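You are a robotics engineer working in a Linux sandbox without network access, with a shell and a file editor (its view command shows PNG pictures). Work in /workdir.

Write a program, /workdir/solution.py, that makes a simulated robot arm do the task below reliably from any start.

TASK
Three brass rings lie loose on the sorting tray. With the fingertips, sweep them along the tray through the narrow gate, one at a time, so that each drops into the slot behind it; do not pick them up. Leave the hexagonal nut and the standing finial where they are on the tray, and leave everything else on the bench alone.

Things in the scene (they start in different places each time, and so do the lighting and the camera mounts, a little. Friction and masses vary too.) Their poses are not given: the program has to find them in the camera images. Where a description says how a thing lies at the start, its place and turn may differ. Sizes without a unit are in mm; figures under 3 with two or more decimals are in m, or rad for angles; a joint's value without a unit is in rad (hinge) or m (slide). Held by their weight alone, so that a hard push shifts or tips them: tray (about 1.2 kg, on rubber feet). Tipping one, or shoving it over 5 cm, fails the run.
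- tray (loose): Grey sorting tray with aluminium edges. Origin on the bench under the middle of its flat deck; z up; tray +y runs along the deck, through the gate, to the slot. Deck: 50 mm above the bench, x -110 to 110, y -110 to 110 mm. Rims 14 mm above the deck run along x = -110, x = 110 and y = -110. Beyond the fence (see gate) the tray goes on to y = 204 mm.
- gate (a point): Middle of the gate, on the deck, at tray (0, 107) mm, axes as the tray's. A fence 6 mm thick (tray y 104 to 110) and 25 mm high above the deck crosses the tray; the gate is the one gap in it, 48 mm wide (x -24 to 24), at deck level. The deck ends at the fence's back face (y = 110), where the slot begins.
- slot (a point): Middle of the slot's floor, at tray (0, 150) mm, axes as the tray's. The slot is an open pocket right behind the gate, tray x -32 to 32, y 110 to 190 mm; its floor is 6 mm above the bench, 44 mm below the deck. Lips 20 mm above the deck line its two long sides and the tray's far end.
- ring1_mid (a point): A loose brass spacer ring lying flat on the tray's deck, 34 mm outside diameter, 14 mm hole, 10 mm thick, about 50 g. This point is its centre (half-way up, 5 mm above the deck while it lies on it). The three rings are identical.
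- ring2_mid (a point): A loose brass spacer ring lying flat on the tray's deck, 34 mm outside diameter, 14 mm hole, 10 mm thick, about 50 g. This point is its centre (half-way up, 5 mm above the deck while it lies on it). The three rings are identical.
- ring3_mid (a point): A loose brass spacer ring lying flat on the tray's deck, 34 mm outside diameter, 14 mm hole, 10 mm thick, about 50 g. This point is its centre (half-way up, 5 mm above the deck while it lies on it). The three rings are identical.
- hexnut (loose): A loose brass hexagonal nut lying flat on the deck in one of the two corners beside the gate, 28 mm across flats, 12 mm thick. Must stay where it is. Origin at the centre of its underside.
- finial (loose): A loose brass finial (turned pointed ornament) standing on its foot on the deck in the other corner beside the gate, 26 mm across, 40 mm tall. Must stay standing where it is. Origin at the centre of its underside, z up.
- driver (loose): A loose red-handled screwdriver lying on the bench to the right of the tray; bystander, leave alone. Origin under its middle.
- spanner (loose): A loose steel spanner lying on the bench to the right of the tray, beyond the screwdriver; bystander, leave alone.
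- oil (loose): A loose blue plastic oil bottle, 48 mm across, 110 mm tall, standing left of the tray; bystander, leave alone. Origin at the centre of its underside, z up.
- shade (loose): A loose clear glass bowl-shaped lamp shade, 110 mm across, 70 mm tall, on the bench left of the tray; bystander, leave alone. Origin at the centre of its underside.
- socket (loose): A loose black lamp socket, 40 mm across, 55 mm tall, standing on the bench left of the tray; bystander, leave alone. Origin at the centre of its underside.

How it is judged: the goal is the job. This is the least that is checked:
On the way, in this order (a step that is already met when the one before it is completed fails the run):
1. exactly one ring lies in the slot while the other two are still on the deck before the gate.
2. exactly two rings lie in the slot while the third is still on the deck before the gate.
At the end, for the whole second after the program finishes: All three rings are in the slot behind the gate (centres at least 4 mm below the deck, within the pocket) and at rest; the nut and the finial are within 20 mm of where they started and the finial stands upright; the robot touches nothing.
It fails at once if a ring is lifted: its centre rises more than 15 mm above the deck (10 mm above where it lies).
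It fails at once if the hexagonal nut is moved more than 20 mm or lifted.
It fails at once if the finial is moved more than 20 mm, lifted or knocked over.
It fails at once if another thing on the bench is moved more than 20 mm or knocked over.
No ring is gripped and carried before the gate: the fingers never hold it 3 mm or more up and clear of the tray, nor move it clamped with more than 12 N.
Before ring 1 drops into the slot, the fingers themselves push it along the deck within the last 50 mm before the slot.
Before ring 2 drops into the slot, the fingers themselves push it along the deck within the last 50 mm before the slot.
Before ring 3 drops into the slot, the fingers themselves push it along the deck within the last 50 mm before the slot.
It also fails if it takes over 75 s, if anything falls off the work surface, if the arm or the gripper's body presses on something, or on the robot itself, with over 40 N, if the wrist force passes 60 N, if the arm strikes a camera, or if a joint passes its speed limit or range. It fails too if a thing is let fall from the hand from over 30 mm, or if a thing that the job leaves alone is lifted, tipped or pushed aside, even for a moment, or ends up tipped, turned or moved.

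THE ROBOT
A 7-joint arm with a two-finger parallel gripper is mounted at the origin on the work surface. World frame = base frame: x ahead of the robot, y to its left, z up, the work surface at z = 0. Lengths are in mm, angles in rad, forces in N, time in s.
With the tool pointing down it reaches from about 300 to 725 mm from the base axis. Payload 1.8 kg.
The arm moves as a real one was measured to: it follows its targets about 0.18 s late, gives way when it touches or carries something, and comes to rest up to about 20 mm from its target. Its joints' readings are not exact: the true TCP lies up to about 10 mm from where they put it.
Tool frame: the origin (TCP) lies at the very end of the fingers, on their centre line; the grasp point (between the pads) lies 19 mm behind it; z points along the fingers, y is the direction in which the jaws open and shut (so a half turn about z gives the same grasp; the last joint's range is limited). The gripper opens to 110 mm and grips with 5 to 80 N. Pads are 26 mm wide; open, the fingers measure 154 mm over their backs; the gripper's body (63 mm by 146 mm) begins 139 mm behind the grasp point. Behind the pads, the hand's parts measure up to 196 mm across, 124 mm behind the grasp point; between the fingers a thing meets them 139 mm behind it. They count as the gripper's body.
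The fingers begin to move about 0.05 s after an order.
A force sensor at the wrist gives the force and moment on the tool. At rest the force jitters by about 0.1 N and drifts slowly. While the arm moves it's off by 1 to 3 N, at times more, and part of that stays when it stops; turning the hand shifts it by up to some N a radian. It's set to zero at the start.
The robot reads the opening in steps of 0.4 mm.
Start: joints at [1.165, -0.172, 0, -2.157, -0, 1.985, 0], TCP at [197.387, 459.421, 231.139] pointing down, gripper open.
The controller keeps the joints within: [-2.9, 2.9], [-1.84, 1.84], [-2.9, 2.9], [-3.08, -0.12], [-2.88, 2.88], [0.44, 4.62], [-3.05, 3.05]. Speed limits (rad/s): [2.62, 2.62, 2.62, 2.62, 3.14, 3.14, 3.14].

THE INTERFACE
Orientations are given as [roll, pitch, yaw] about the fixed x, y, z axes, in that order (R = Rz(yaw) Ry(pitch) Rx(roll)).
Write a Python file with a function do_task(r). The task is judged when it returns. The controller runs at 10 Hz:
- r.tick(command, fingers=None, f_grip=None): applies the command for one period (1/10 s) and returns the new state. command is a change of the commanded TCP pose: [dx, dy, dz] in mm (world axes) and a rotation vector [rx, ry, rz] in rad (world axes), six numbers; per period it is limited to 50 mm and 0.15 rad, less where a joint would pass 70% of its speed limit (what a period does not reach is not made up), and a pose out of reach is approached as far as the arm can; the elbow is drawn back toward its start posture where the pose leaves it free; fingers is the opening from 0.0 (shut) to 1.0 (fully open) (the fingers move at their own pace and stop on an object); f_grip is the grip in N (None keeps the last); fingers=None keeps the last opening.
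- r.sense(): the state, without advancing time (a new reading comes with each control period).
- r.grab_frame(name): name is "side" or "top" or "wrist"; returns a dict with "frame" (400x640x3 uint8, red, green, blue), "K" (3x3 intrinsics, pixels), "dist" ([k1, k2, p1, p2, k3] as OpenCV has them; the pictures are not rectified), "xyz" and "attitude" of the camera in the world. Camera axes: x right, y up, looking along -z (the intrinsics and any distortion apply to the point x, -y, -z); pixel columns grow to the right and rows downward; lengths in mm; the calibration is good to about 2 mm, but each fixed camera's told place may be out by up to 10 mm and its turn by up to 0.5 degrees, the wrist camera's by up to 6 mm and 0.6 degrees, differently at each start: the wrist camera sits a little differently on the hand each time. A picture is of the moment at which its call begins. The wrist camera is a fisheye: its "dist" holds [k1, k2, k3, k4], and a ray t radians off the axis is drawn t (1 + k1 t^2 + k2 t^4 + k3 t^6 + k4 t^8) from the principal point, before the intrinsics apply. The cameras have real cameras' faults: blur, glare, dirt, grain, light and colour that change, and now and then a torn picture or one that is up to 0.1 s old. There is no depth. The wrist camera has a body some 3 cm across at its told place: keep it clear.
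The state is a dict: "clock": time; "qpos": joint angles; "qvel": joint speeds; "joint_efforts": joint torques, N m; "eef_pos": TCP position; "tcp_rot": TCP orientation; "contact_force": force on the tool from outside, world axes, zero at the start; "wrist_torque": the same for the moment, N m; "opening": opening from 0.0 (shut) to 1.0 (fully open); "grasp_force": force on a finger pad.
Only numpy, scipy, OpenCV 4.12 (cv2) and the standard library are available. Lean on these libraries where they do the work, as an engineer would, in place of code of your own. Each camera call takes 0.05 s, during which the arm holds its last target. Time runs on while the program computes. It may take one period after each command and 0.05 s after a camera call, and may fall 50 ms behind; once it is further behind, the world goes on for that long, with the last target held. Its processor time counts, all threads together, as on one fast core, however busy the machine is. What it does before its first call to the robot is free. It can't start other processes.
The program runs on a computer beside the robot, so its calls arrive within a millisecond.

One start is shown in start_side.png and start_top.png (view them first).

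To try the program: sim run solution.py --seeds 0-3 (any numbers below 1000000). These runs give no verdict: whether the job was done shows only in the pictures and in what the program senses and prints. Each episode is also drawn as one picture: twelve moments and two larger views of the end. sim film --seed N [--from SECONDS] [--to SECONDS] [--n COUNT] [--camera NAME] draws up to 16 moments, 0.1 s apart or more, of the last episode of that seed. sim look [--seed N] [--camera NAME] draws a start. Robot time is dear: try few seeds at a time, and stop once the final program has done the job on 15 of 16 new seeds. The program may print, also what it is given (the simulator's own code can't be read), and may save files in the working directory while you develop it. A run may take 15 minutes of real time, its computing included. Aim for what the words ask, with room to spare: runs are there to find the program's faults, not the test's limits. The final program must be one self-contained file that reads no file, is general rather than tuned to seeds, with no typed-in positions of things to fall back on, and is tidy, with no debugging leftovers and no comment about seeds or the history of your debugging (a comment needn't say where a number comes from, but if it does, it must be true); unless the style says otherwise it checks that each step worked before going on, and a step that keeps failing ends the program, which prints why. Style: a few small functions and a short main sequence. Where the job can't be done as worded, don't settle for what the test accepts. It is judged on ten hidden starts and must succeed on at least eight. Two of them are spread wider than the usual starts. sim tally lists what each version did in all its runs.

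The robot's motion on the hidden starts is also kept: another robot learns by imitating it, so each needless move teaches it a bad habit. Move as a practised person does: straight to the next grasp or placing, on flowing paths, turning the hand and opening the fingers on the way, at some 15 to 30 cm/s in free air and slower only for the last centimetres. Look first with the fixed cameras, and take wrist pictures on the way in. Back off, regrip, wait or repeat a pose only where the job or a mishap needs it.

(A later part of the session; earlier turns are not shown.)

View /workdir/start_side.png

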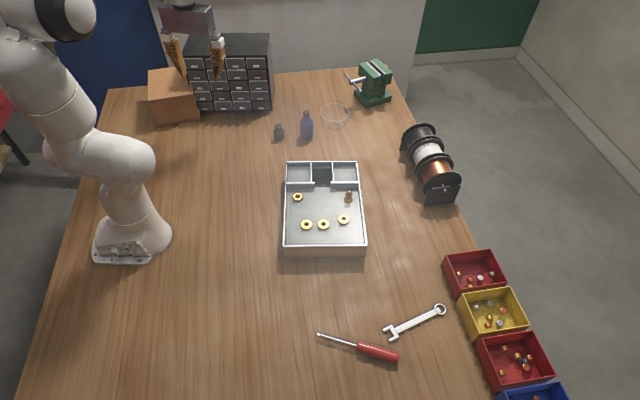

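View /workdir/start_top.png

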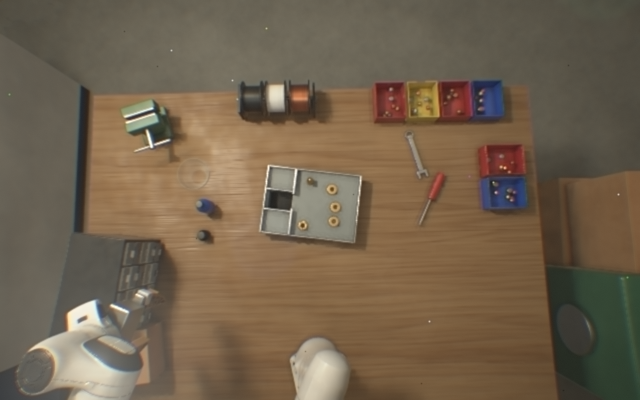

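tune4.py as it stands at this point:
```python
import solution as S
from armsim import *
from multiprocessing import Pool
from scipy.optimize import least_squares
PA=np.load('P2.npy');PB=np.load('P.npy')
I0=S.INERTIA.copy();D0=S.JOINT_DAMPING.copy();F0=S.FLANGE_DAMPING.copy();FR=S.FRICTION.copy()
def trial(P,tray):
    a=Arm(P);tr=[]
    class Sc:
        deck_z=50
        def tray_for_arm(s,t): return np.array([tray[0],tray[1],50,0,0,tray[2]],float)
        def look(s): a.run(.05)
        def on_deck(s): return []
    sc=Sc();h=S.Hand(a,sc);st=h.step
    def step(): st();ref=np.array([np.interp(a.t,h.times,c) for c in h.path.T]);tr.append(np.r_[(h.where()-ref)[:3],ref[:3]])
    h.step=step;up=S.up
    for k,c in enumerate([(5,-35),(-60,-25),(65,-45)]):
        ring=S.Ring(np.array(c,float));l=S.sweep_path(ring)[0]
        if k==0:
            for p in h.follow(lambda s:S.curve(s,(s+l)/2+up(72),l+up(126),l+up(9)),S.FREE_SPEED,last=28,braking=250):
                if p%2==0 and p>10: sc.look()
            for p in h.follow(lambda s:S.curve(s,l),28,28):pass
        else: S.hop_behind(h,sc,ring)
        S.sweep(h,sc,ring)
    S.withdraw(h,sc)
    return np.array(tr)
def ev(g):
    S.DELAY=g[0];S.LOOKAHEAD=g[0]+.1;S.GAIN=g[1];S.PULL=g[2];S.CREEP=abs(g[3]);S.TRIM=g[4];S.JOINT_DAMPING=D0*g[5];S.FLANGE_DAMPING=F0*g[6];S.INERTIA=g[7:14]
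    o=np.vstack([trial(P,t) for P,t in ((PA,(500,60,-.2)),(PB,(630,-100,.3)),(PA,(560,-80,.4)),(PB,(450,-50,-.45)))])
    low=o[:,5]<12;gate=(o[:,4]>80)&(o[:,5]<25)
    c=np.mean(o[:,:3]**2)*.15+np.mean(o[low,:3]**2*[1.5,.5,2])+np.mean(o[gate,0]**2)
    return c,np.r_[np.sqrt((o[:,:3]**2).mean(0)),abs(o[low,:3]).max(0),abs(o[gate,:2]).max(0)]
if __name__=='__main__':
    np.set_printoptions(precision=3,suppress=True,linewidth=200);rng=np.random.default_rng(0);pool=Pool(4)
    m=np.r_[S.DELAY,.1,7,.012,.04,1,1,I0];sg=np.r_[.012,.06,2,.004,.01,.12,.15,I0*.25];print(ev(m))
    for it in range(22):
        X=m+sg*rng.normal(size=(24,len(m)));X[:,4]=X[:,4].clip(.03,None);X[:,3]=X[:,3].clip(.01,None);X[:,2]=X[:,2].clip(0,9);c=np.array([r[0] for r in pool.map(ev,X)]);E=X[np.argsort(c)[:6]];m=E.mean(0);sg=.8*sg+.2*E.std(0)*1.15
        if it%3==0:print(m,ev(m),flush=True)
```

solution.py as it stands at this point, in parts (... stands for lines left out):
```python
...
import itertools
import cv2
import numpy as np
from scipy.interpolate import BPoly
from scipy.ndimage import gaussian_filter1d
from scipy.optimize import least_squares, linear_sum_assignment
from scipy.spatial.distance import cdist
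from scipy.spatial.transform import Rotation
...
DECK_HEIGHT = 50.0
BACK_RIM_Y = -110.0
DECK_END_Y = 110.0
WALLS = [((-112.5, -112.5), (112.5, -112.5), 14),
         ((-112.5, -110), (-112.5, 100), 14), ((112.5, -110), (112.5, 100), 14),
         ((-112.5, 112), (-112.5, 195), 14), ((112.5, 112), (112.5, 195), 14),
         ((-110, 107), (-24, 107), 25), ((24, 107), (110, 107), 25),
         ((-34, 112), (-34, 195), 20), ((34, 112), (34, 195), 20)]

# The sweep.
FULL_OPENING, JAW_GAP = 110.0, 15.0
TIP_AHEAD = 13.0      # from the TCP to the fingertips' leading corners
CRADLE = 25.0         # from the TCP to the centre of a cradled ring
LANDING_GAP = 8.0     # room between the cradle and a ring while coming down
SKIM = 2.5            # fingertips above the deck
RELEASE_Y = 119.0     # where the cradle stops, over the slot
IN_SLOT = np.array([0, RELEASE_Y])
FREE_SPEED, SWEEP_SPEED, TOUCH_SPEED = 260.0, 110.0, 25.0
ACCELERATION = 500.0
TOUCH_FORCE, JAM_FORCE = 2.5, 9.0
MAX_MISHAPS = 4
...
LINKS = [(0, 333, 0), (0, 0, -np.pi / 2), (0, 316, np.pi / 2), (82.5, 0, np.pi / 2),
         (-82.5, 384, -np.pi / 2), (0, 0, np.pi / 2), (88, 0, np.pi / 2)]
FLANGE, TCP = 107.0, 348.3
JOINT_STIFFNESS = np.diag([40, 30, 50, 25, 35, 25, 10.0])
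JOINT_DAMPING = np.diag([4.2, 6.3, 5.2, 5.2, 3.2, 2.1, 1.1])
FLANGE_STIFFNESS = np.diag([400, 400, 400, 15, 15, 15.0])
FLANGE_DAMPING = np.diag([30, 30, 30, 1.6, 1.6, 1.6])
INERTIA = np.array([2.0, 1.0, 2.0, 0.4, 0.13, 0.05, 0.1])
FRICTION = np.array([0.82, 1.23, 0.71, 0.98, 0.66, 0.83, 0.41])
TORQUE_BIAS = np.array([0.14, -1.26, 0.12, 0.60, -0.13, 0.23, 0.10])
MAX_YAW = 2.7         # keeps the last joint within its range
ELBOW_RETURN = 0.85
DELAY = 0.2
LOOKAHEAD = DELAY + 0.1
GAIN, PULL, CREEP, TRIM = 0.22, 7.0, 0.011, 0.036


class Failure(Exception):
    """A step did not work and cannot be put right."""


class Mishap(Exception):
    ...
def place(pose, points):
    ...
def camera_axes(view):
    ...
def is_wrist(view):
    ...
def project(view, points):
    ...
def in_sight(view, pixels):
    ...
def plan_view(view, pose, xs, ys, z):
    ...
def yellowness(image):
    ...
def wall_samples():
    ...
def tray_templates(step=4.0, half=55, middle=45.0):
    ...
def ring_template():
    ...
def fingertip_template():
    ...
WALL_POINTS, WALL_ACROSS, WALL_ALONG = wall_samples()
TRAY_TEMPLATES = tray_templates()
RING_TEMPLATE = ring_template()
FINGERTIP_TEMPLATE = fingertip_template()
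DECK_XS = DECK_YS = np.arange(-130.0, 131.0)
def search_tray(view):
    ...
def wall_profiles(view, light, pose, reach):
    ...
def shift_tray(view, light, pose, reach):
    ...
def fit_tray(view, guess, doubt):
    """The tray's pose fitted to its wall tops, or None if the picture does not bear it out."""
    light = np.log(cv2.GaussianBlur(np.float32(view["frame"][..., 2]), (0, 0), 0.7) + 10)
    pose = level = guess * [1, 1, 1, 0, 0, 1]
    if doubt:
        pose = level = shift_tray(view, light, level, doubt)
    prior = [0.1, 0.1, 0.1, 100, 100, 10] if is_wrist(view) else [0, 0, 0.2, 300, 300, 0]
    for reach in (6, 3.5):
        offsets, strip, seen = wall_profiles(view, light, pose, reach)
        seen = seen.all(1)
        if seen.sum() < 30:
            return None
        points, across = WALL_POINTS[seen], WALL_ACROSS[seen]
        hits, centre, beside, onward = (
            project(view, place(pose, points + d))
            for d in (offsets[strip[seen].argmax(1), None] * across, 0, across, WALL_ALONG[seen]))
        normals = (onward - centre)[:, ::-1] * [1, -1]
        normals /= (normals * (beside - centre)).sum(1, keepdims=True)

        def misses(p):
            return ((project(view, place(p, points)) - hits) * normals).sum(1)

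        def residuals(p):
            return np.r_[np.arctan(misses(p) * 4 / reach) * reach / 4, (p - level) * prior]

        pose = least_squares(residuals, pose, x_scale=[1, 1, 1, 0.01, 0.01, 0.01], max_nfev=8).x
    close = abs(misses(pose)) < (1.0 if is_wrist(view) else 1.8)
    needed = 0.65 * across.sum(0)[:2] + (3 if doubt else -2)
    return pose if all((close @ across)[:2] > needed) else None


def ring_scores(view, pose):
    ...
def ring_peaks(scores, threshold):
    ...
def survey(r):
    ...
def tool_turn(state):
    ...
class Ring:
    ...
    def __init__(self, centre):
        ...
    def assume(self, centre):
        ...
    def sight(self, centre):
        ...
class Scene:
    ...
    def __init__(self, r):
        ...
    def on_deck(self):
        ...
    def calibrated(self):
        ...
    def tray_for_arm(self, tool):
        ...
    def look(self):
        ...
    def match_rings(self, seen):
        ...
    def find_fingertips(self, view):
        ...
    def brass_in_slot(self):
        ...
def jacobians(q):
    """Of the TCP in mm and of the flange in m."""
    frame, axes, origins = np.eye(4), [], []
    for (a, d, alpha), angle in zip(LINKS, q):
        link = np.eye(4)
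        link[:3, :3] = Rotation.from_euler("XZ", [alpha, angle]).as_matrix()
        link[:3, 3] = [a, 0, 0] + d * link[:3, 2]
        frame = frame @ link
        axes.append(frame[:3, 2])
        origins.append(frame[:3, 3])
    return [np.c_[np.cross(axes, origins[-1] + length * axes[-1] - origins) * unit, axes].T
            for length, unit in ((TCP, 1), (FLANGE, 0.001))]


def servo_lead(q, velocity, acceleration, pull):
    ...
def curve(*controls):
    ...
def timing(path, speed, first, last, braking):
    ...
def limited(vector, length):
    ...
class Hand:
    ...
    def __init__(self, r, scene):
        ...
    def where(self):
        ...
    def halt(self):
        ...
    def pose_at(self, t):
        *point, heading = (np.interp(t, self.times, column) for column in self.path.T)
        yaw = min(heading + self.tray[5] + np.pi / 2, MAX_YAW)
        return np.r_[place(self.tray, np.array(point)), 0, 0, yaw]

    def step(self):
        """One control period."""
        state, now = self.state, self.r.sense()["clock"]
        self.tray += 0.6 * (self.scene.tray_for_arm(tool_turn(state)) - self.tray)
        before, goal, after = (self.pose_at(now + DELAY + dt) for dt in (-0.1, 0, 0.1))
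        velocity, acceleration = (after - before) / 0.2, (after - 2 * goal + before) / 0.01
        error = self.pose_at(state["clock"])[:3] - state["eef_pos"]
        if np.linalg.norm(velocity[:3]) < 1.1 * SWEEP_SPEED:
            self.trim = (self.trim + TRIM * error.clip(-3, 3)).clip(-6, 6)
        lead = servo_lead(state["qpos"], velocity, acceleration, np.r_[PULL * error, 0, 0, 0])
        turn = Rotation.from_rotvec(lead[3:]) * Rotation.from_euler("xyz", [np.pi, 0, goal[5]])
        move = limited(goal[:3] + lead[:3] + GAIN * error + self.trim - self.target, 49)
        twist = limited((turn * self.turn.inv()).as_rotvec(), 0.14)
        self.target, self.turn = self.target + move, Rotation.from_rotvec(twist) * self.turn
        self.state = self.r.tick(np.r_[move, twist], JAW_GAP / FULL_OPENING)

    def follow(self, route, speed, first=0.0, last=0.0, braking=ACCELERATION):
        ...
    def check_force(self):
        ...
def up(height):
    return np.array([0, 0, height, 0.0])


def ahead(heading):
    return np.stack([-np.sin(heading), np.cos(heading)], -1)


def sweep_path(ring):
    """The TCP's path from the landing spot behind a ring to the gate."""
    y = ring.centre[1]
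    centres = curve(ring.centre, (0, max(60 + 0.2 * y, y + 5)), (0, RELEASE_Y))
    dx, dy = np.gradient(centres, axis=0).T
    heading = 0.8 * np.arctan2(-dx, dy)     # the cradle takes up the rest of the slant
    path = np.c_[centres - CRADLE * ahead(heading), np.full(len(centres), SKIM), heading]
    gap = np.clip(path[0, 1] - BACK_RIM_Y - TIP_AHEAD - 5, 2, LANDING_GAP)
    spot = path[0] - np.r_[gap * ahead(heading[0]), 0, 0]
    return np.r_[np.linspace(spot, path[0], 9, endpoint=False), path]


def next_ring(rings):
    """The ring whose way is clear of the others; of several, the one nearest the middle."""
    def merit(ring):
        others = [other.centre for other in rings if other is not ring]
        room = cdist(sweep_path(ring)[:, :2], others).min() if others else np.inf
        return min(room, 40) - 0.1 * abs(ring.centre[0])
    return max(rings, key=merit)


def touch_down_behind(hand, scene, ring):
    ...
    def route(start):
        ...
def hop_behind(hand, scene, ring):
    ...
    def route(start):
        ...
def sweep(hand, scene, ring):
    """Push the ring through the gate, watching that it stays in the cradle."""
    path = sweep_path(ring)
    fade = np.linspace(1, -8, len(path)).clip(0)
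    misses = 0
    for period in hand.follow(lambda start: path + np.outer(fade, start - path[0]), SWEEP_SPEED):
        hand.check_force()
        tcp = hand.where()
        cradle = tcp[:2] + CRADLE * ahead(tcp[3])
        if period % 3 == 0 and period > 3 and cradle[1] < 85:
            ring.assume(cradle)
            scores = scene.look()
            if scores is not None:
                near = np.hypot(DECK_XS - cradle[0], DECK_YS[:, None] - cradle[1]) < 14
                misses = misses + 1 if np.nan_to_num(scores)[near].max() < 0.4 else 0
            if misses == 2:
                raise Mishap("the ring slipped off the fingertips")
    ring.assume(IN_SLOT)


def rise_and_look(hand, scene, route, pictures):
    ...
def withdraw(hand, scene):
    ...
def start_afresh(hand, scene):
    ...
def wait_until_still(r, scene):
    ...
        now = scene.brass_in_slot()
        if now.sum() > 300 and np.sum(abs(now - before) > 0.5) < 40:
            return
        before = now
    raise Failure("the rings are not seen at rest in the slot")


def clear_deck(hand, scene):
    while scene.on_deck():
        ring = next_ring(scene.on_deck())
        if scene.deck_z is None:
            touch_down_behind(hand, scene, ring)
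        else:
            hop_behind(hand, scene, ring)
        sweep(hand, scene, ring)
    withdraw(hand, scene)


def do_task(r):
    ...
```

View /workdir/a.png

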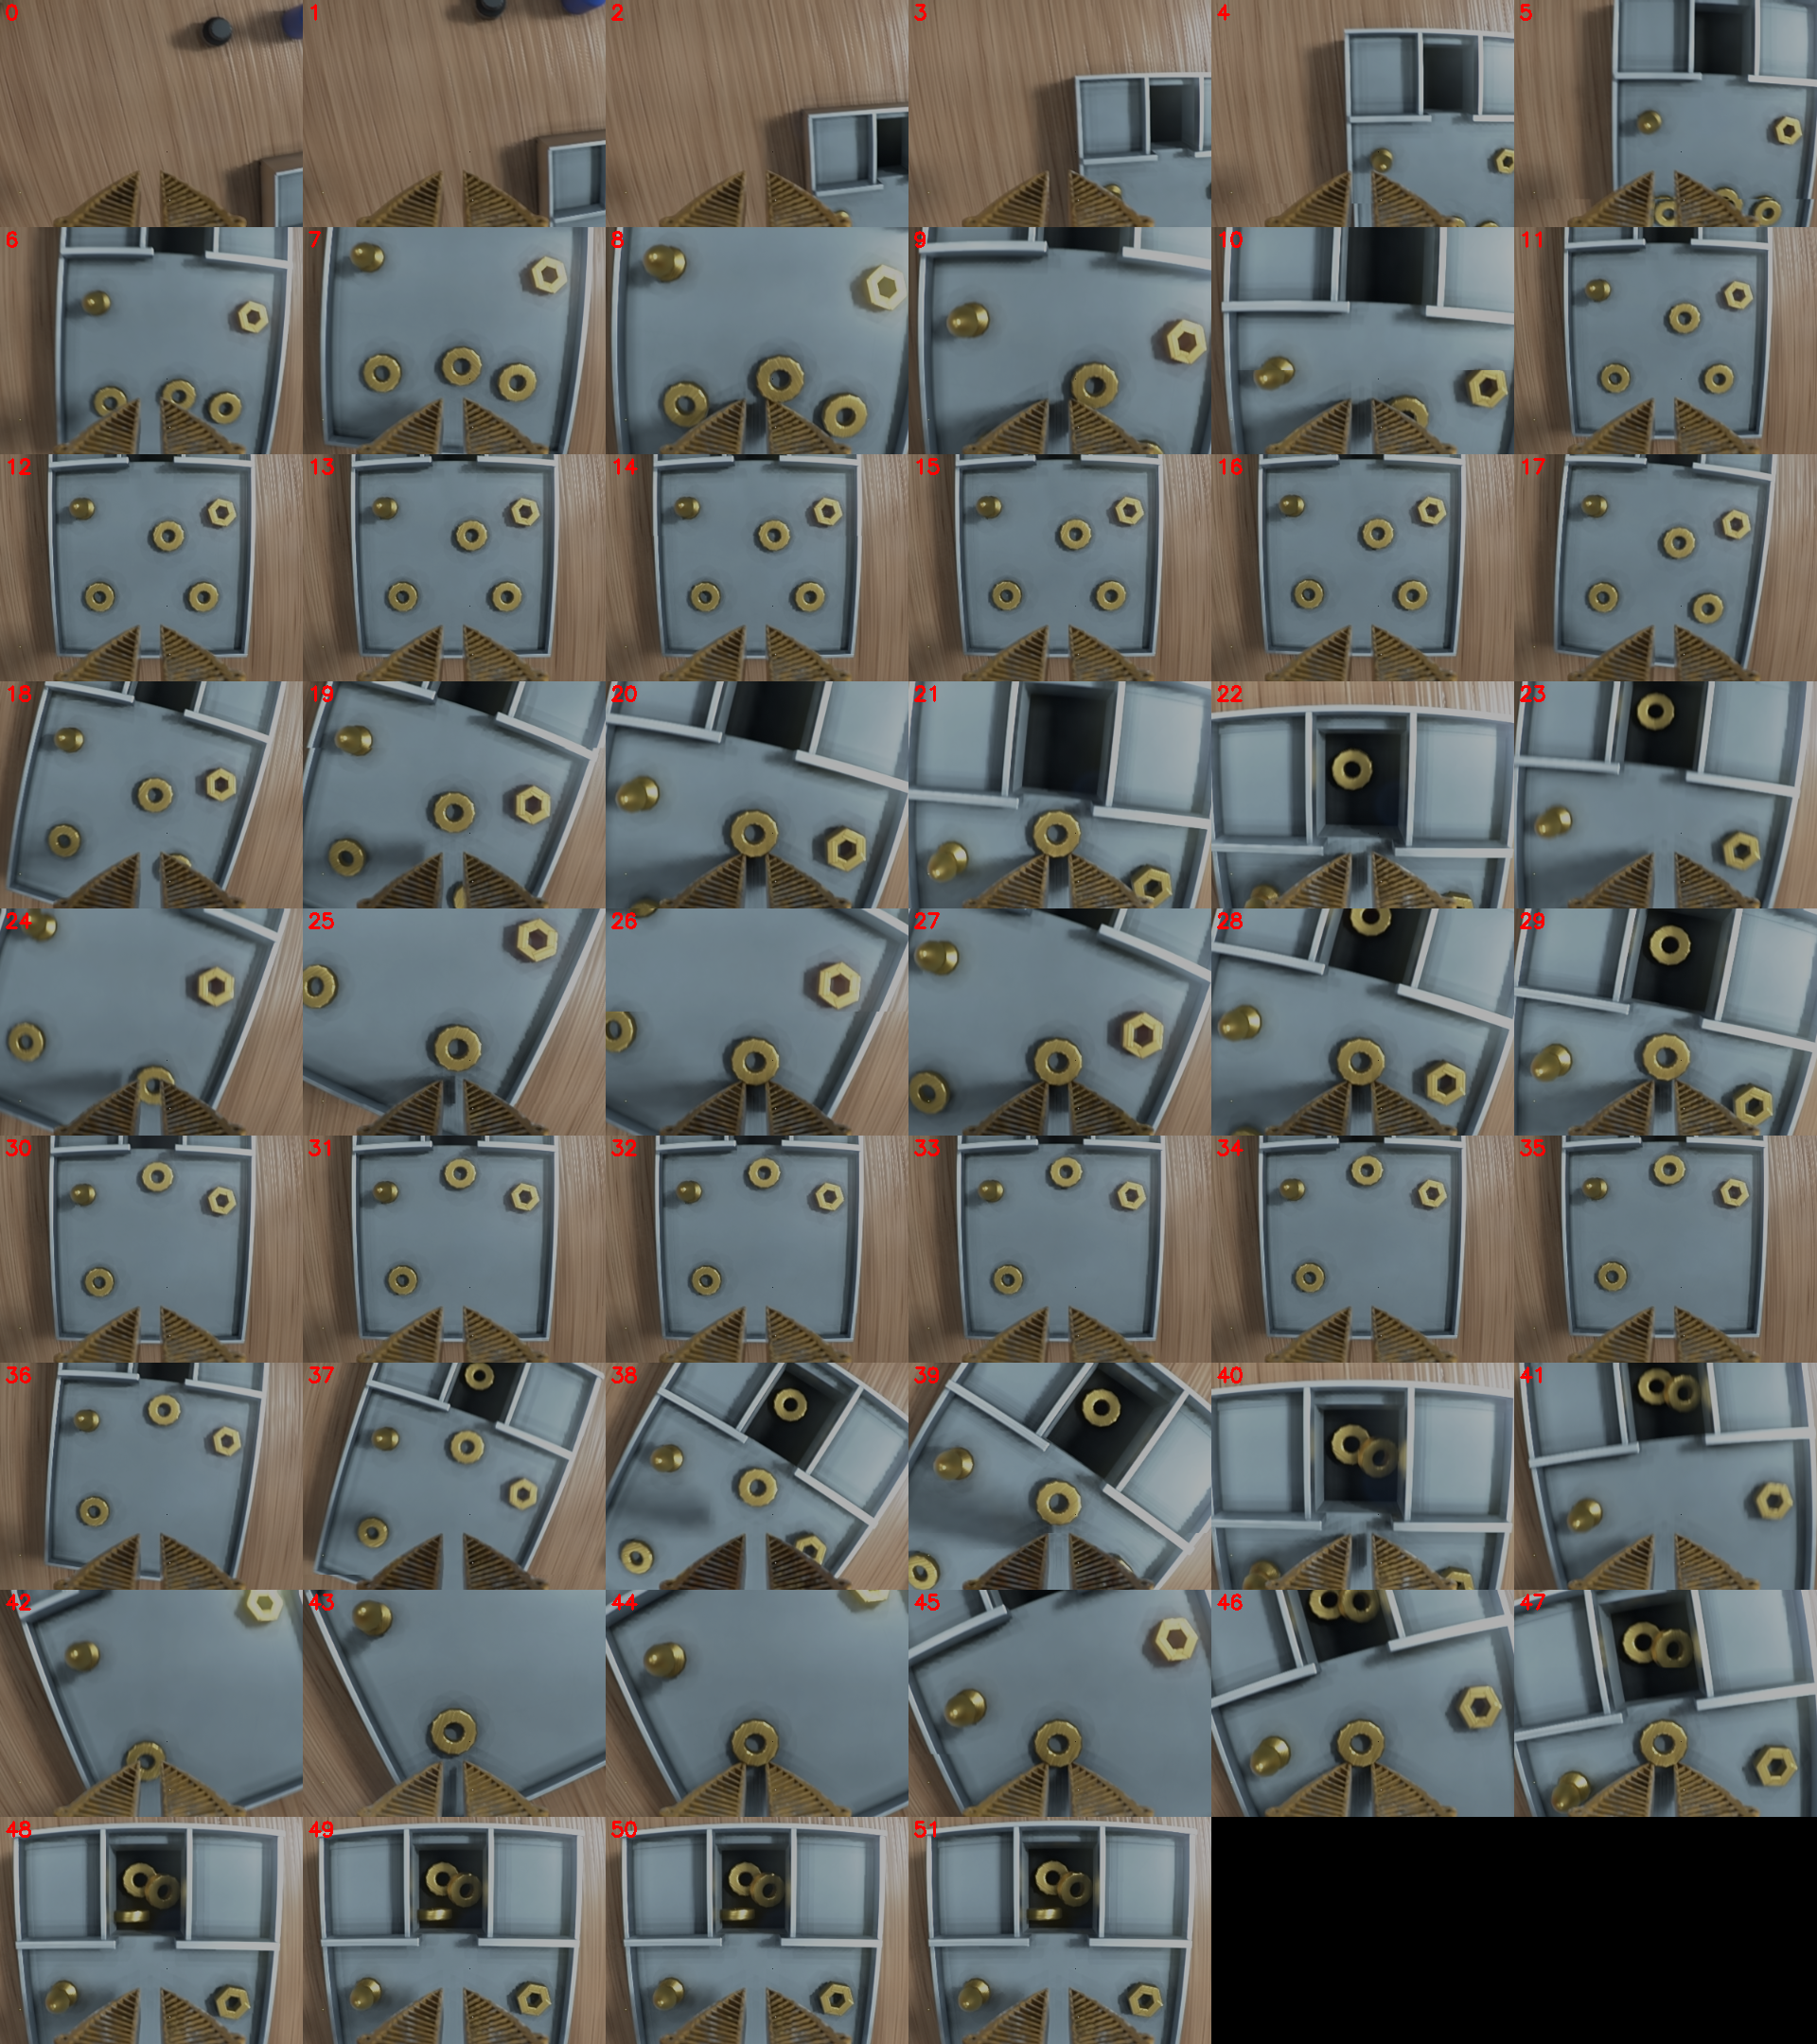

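```bash
cd /workdir; python3 - <<'E'
s=open('solution.py').read()
def rep(a,b):
    global s
    assert s.count(a)==1,a
    s=s.replace(a,b)
rep("""    centres = curve(ring.centre, (0, max(60 + 0.2 * y, y + 5)), (0, RELEASE_Y))
""","""    aim = max(60 + 0.2 * y, (y + RELEASE_Y) / 2)    # on the gate's centre line
    centres = curve(ring.centre, (0, aim), (0, RELEASE_Y))
""")
rep("FULL_OPENING, JAW_GAP = 110.0, 15.0","FULL_OPENING = 110.0\nJAW_GAP = 15.0        # cradles a ring, yet lets the tapering fingers into the gate")
rep("""ELBOW_RETURN = 0.85
DELAY = 0.2
LOOKAHEAD = DELAY + 0.1
GAIN, PULL, CREEP, TRIM = 0.22, 7.0, 0.011, 0.036
""","""ELBOW_RETURN = 0.85   # 1/s, the controller's pull on the elbow
CREEP = 0.011         # rad/s, the joint speed at which friction has set in
DELAY = 0.2           # s, from a command to the arm's response
LOOKAHEAD = DELAY + 0.1
GAIN, TRIM = 0.22, 0.036    # proportional and integral feedback on the TCP's error
PULL = 7.0            # 1/s, turns that error into a direction in which to break friction
""")
rep('''    """The tray's pose fitted to its wall tops, or None if the picture does not bear it out."""''','''    """The tray's pose fitted to its wall tops, or None if the picture does not bear it out.

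    doubt is how far off the guess may be; 0 if it is known to be close.
    """''')
rep('''    """Of the TCP in mm and of the flange in m."""''','''    """The Jacobians of the TCP, in mm, and of the flange, in m."""''')
rep("""    fade = np.linspace(1, -8, len(path)).clip(0)
""","""    fade = np.linspace(1, -8, len(path)).clip(0)    # blends in from where the hand came down
""")
rep('''def clear_deck(hand, scene):
''','''def clear_deck(hand, scene):
    """Sweep the rings that are still on the deck into the slot, one at a time."""
''')
open('solution.py','w').write(s)
E
cat > ext.py <<'E'
import tune4 as T, numpy as np, armsim, solution as S
np.set_printoptions(precision=2,suppress=True,linewidth=200)
log=[];tk=armsim.Arm.tick
def tick(s,c,*a):
    r=tk(s,c,*a);log.append(np.r_[r['qpos'],abs(r['qvel'])/[2.62,2.62,2.62,2.62,3.14,3.14,3.14]]);return r
armsim.Arm.tick=tick
for t in [(690,-200,.6),(690,-200,-.6),(690,130,-.6),(690,130,.6),(410,-220,.62),(410,150,-.6),(410,0,.6),(400,-200,-.6)]:
    log.clear();o=T.trial(T.PA,t);l=np.array(log);low=o[:,5]<6;gate=(o[:,4]>80)&(o[:,5]<25)
    print(t,'err low',abs(o[low,:3]).max(0),'gate',abs(o[gate,:2]).max(0),'q4max %.2f q7 %.2f..%.2f speed %.2f'%(l[:,3].max(),l[:,6].min(),l[:,6].max(),l[:,7:].max()))
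E
OMP_NUM_THREADS=1 python3 ext.py
```

```text
Traceback (most recent call last):
  File "/workdir/ext.py", line 8, in <module>
    log.clear();o=T.trial(T.PA,t);l=np.array(log);low=o[:,5]<6;gate=(o[:,4]>80)&(o[:,5]<25)
                  ~~~~~~~^^^^^^^^
  File "/workdir/tune4.py", line 25, in trial
    S.withdraw(h,sc)
    ~~~~~~~~~~^^^^^^
  File "/workdir/solution.py", line 585, in withdraw
    rise_and_look(hand, scene, lambda start: curve(start, start + [0, -30, 50, 0]), 2)
    ~~~~~~~~~~~~~^^^^^^^^^^^^^^^^^^^^^^^^^^^^^^^^^^^^^^^^^^^^^^^^^^^^^^^^^^^^^^^^^^^^^
  File "/workdir/solution.py", line 580, in rise_and_look
    raise Failure("the wrist camera does not find the tray")
solution.Failure: the wrist camera does not find the tray
```

```bash
cd /workdir; sed -i 's/    S.withdraw(h,sc)/    for _ in h.follow(lambda s:S.curve(s,s+[0,-30,50,0]),260):pass/' tune4.py; OMP_NUM_THREADS=1 python3 ext.py
```

```text
(690, -200, 0.6) err low [343.23 125.46  74.67] gate [6.4  7.76] q4max 0.85 q7 -3.03..0.00 speed 2.89
(690, -200, -0.6) err low [2.92 2.89 3.05] gate [3.4  3.17] q4max -1.01 q7 -1.84..0.00 speed 0.37
(690, 130, -0.6) err low [4.38 3.39 3.45] gate [4.38 4.19] q4max -1.09 q7 -1.39..0.00 speed 0.48
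(690, 130, 0.6) err low [19.32 33.05 18.66] gate [2.3  2.36] q4max -0.54 q7 -2.50..0.00 speed 0.82
(410, -220, 0.62) err low [9.07 6.8  5.26] gate [3.5  3.93] q4max -2.14 q7 -3.16..0.00 speed 0.70
(410, 150, -0.6) err low [2.6  1.79 1.65] gate [1.56 1.78] q4max -2.16 q7 -1.32..0.00 speed 0.38
(410, 0, 0.6) err low [3.39 4.43 2.84] gate [2.51 4.43] q4max -2.16 q7 -2.69..0.00 speed 0.34
(400, -200, -0.6) err low [1.37 3.31 2.44] gate [2.04 3.31] q4max -2.16 q7 -2.10..0.00 speed 0.41
```

```bash
cd /workdir; python3 - <<'E'
s=open('solution.py').read()
def rep(a,b,n=1):
    global s
    assert s.count(a)==n,(a,s.count(a))
    s=s.replace(a,b)
rep("MAX_YAW = 2.7         # keeps the last joint within its range\n","WRIST_TURN = 2.8      # how far the hand may be turned from the arm's own direction\nUPRIGHT_REACH = 735.0  # further out than this, the hand leans outward\n")
rep('''        *point, heading = (np.interp(t, self.times, column) for column in self.path.T)
        yaw = min(heading + self.tray[5] + np.pi / 2, MAX_YAW)
        return np.r_[place(self.tray, np.array(point)), 0, 0, yaw]
''','''        """The path's world position, lean (about x and y) and yaw at a time."""
        *point, heading = (np.interp(t, self.times, column) for column in self.path.T)
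        x, y, z = place(self.tray, np.array(point))
        reach = np.hypot(x, y)
        lean = max(0, reach - UPRIGHT_REACH) / TCP
        return np.array([x, y, z + TIP_AHEAD * lean, lean * y / reach, -lean * x / reach,
                         heading + self.tray[5] + np.pi / 2])
''')
rep('''        turn = Rotation.from_rotvec(lead[3:]) * Rotation.from_euler("xyz", [np.pi, 0, goal[5]])
''','''        turn = (Rotation.from_rotvec(lead[3:] + [goal[3], goal[4], 0])
                * Rotation.from_euler("xyz", [np.pi, 0, goal[5]]))
''')
rep("def sweep_path(ring):","def sweep_path(scene, ring):")
rep("sweep_path(ring)","sweep_path(scene, ring)",5)
rep('''    heading = 0.8 * np.arctan2(-dx, dy)     # the cradle takes up the rest of the slant
''','''    world = place(scene.tray, np.r_[ring.centre, 0])
    limit = np.arctan2(world[1], world[0]) + WRIST_TURN - scene.tray[5] - np.pi / 2
    heading = np.minimum(0.8 * np.arctan2(-dx, dy), limit)    # the cradle takes up the rest
''')
rep('''def next_ring(rings):
    """The ring whose way is clear of the others; of several, the one nearest the middle."""
''','''def next_ring(scene):
    """The ring whose way is clear of the others; of several, the one nearest the middle."""
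    rings = scene.on_deck()

''')
rep("next_ring(scene.on_deck())","next_ring(scene)")
open('solution.py','w').write(s)
E
sed -i 's/S.sweep_path(ring)/S.sweep_path(sc,ring)/; s/sc=Sc();/sc=Sc();sc.tray=sc.tray_for_arm(0);/' tune4.py; sed -i 's/for t in \[/for t in [(640,-150,.4),/' ext.py; OMP_NUM_THREADS=1 python3 ext.py
```

```text
(640, -150, 0.4) err low [2.67 2.97 2.69] gate [2.05 1.1 ] q4max -1.34 q7 -2.68..0.00 speed 0.44
(690, -200, 0.6) err low [2.84 2.89 3.4 ] gate [2.84 1.35] q4max -1.30 q7 -2.79..0.00 speed 0.53
(690, -200, -0.6) err low [2.38 3.2  2.62] gate [2.38 3.01] q4max -1.32 q7 -1.83..0.00 speed 0.37
(690, 130, -0.6) err low [3.45 3.61 2.25] gate [3.45 1.73] q4max -1.32 q7 -1.39..0.00 speed 0.44
(690, 130, 0.6) err low [3.06 3.25 3.34] gate [2.52 2.75] q4max -1.34 q7 -2.47..0.00 speed 0.43
(410, -220, 0.62) err low [9.07 6.8  5.26] gate [3.5  3.93] q4max -2.15 q7 -2.89..0.00 speed 0.70
(410, 150, -0.6) err low [2.6  1.79 1.65] gate [1.56 1.78] q4max -2.16 q7 -1.32..0.00 speed 0.38
(410, 0, 0.6) err low [3.39 4.43 2.84] gate [2.51 4.43] q4max -2.16 q7 -2.69..0.00 speed 0.34
(400, -200, -0.6) err low [1.37 3.31 2.44] gate [2.04 3.31] q4max -2.16 q7 -2.10..0.00 speed 0.41
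```

```bash
cd /workdir; cat > ends.py <<'E'
import cv2,glob,sys,os,numpy as np
o=[]
for s in sys.argv[1:]:
    i=cv2.imread(max(glob.glob(f'pics/film_*_{s}.png'),key=os.path.getmtime))
    o.append(cv2.putText(cv2.resize(i[695:995,120:480],(480,400),interpolation=cv2.INTER_CUBIC),s,(5,25),0,.9,(0,255,255),2))
cv2.imwrite('a.png',np.vstack([np.hstack(o[i:i+4]) for i in range(0,len(o),4)]))
E
sim run solution.py --seeds 109,124,129,135 | grep -v drawn; sim tally | tail -2; python3 ends.py 109 124 129 135
```

View /workdir/a.png

```text
seed 109: ran (14.96 s, 0.06 s of it while the program computed)
  peaks (forces smoothed over 0.04 s; joint_speed as a share of its limit): {'wrist_N': 7.65, 'joint_speed': 0.37}
  printed:
    The three rings are in the slot.
seed 124: ran (16.97 s, 0.07 s of it while the program computed)
  peaks (forces smoothed over 0.04 s; joint_speed as a share of its limit): {'wrist_N': 8.4, 'joint_speed': 0.37}
  printed:
    Mishap: the wrist camera has not found the tray and the fingertips.
    The three rings are in the slot.
seed 129: ran (14.77 s, 0.07 s of it while the program computed)
  peaks (forces smoothed over 0.04 s; joint_speed as a share of its limit): {'wrist_N': 10.47, 'joint_speed': 0.4}
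  printed:
    The three rings are in the slot.
seed 135: ran (13.92 s, 0.07 s of it while the program computed)
  peaks (forces smoothed over 0.04 s; joint_speed as a share of its limit): {'wrist_N': 5.6, 'joint_speed': 0.39}
  printed:
    The three rings are in the slot.
4 run
version 9, dev.py: 1 runs, on seeds 7; peak wrist force 10 N, highest fall 16 mm, largest shift of a thing to be left alone 0 mm
version 10, solution.py as it stands: 4 runs, on seeds 109,124,129,135; peak wrist force 10 N, highest fall 16 mm, largest shift of a thing to be left alone 0 mm
```

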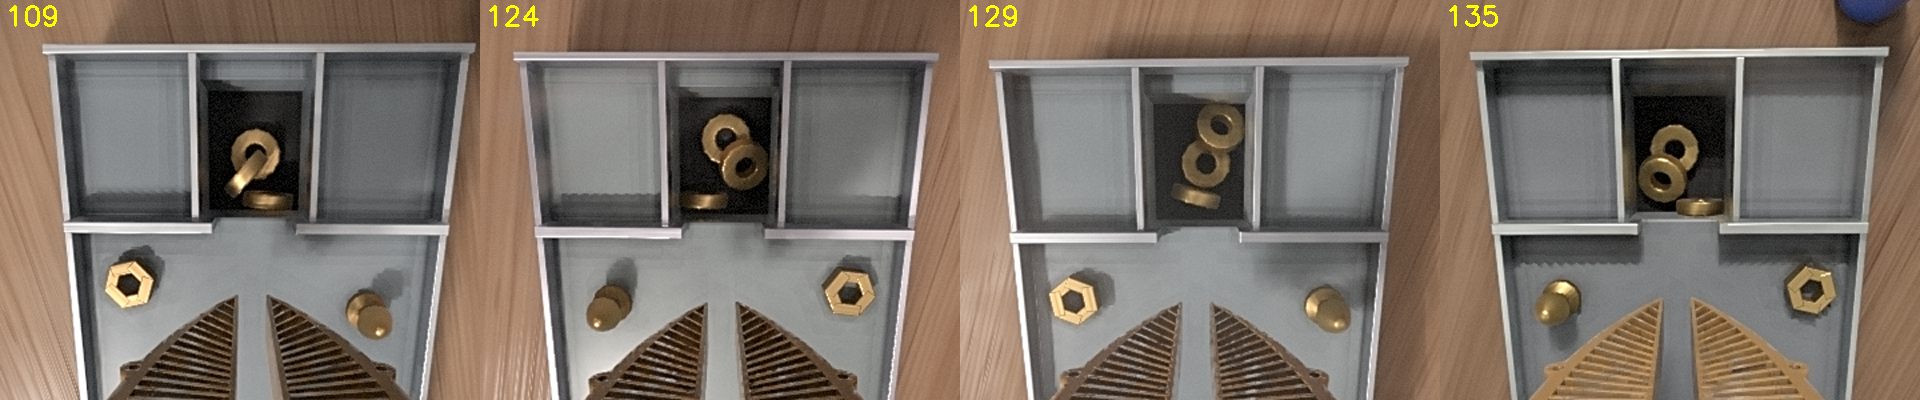

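```bash
cd /workdir; cat solution.py wrap.py > dev.py; sim run dev.py --seeds 124 | grep -v drawn; cat > tips.py <<'E'
from solution import *
import pickle,glob
o=[]
for fn in sorted(glob.glob('data/r_*'))[5:]:
    L=pickle.load(open(fn,'rb'));sil=np.inf;r=[]
    for e in L['ev']:
        if e['k']=='f' and e['n']=='wrist' and e['tray'] is not None:
            if e['tag']!='touch':break
            patch=cv2.blur(yellowness(e['f']['frame'][190:290,240:400]),(3,3));sil=np.minimum(sil,patch)
            sh=np.float32(sil-np.percentile(sil,30)).clip(0,.6);_,b,_,c=cv2.minMaxLoc(cv2.matchTemplate(sh,FINGERTIP_TEMPLATE,cv2.TM_CCOEFF_NORMED));r.append('%.2f(%d,%d)%s z%d'%(b,*c,'' if fit_tray(e['f'],e['tray'],30) is not None else 'x',e['where'][2]));last=e['f']['frame'][190:290,240:400]
    print(fn[-10:],*r);o.append(np.vstack([last[...,::-1],cv2.cvtColor(np.uint8(sh*400),cv2.COLOR_GRAY2BGR)]))
cv2.imwrite('a.png',cv2.resize(np.hstack(o),None,fx=1.5,fy=1.5))
E
python3 tips.py
```

View /workdir/a.png

```text
seed 124: ran (14.63 s, 0.08 s of it while the program computed)
  peaks (forces smoothed over 0.04 s; joint_speed as a share of its limit): {'wrist_N': 7.82, 'joint_speed': 0.37}
  printed:
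    The three rings are in the slot.
    mount [1.2 0.9 0. ] deck-vis 2.624190388754158 tray [644.4  36.4  52.   -0.3  -0.6  10.3]
    data/r_1799219006344.pkl
1 run
137200.pkl 0.57(32,26) z154 0.59(32,25) z134 0.58(32,26) z136 0.71(31,27) z124 0.88(33,26) z102 0.91(32,26) z77 0.91(33,26)x z40
140552.pkl 0.88(28,24) z179 0.88(28,24) z169 0.83(27,24) z168 0.85(27,24)x z162 0.81(26,23)x z155 0.67(26,24)x z142 0.63(28,25) z128 0.91(28,24) z109 0.91(28,24) z79 0.91(28,23)x z39
145205.pkl 0.89(34,11)x z179 0.90(34,11)x z177 0.90(34,11)x z172 0.90(34,11)x z168 0.90(34,11)x z162 0.90(34,11)x z154 0.89(34,10)x z147 0.93(33,9)x z138 0.93(34,9) z126 0.93(34,10) z111 0.93(33,10)x z92 0.93(33,10)x z55
146392.pkl 0.61(35,22)x z179 0.62(35,22)x z176 0.62(34,22)x z170 0.63(34,22) z163 0.72(34,22)x z149 0.90(34,22) z147 0.91(34,22) z133 0.91(34,22) z115 0.91(34,22)x z94 0.91(34,23)x z59
600036.pkl 0.88(27,21)x z167 0.89(27,21) z161 0.89(27,21) z146 0.86(25,21) z144 0.72(28,22) z129 0.93(28,21) z112 0.92(28,21)x z87 0.92(28,21)x z48
673594.pkl 0.88(27,21) z167 0.89(27,21) z154 0.86(27,21) z152 0.85(26,22) z143 0.73(28,22) z128 0.93(28,21)x z113 0.92(28,21)x z87 0.92(28,21)x z48
775006.pkl 0.88(27,21) z167 0.89(27,21) z153 0.87(27,21) z153 0.85(25,21) z142 0.72(27,22) z129 0.93(28,21) z113 0.92(28,21) z87 0.92(28,21)x z47
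006344.pkl 0.71(30,23) z162 0.70(30,22) z151 0.19(59,41) z148 0.41(59,41) z137 0.35(52,35) z122 0.80(31,21)x z103 0.82(31,21)x z73 0.81(31,21)x z33
```

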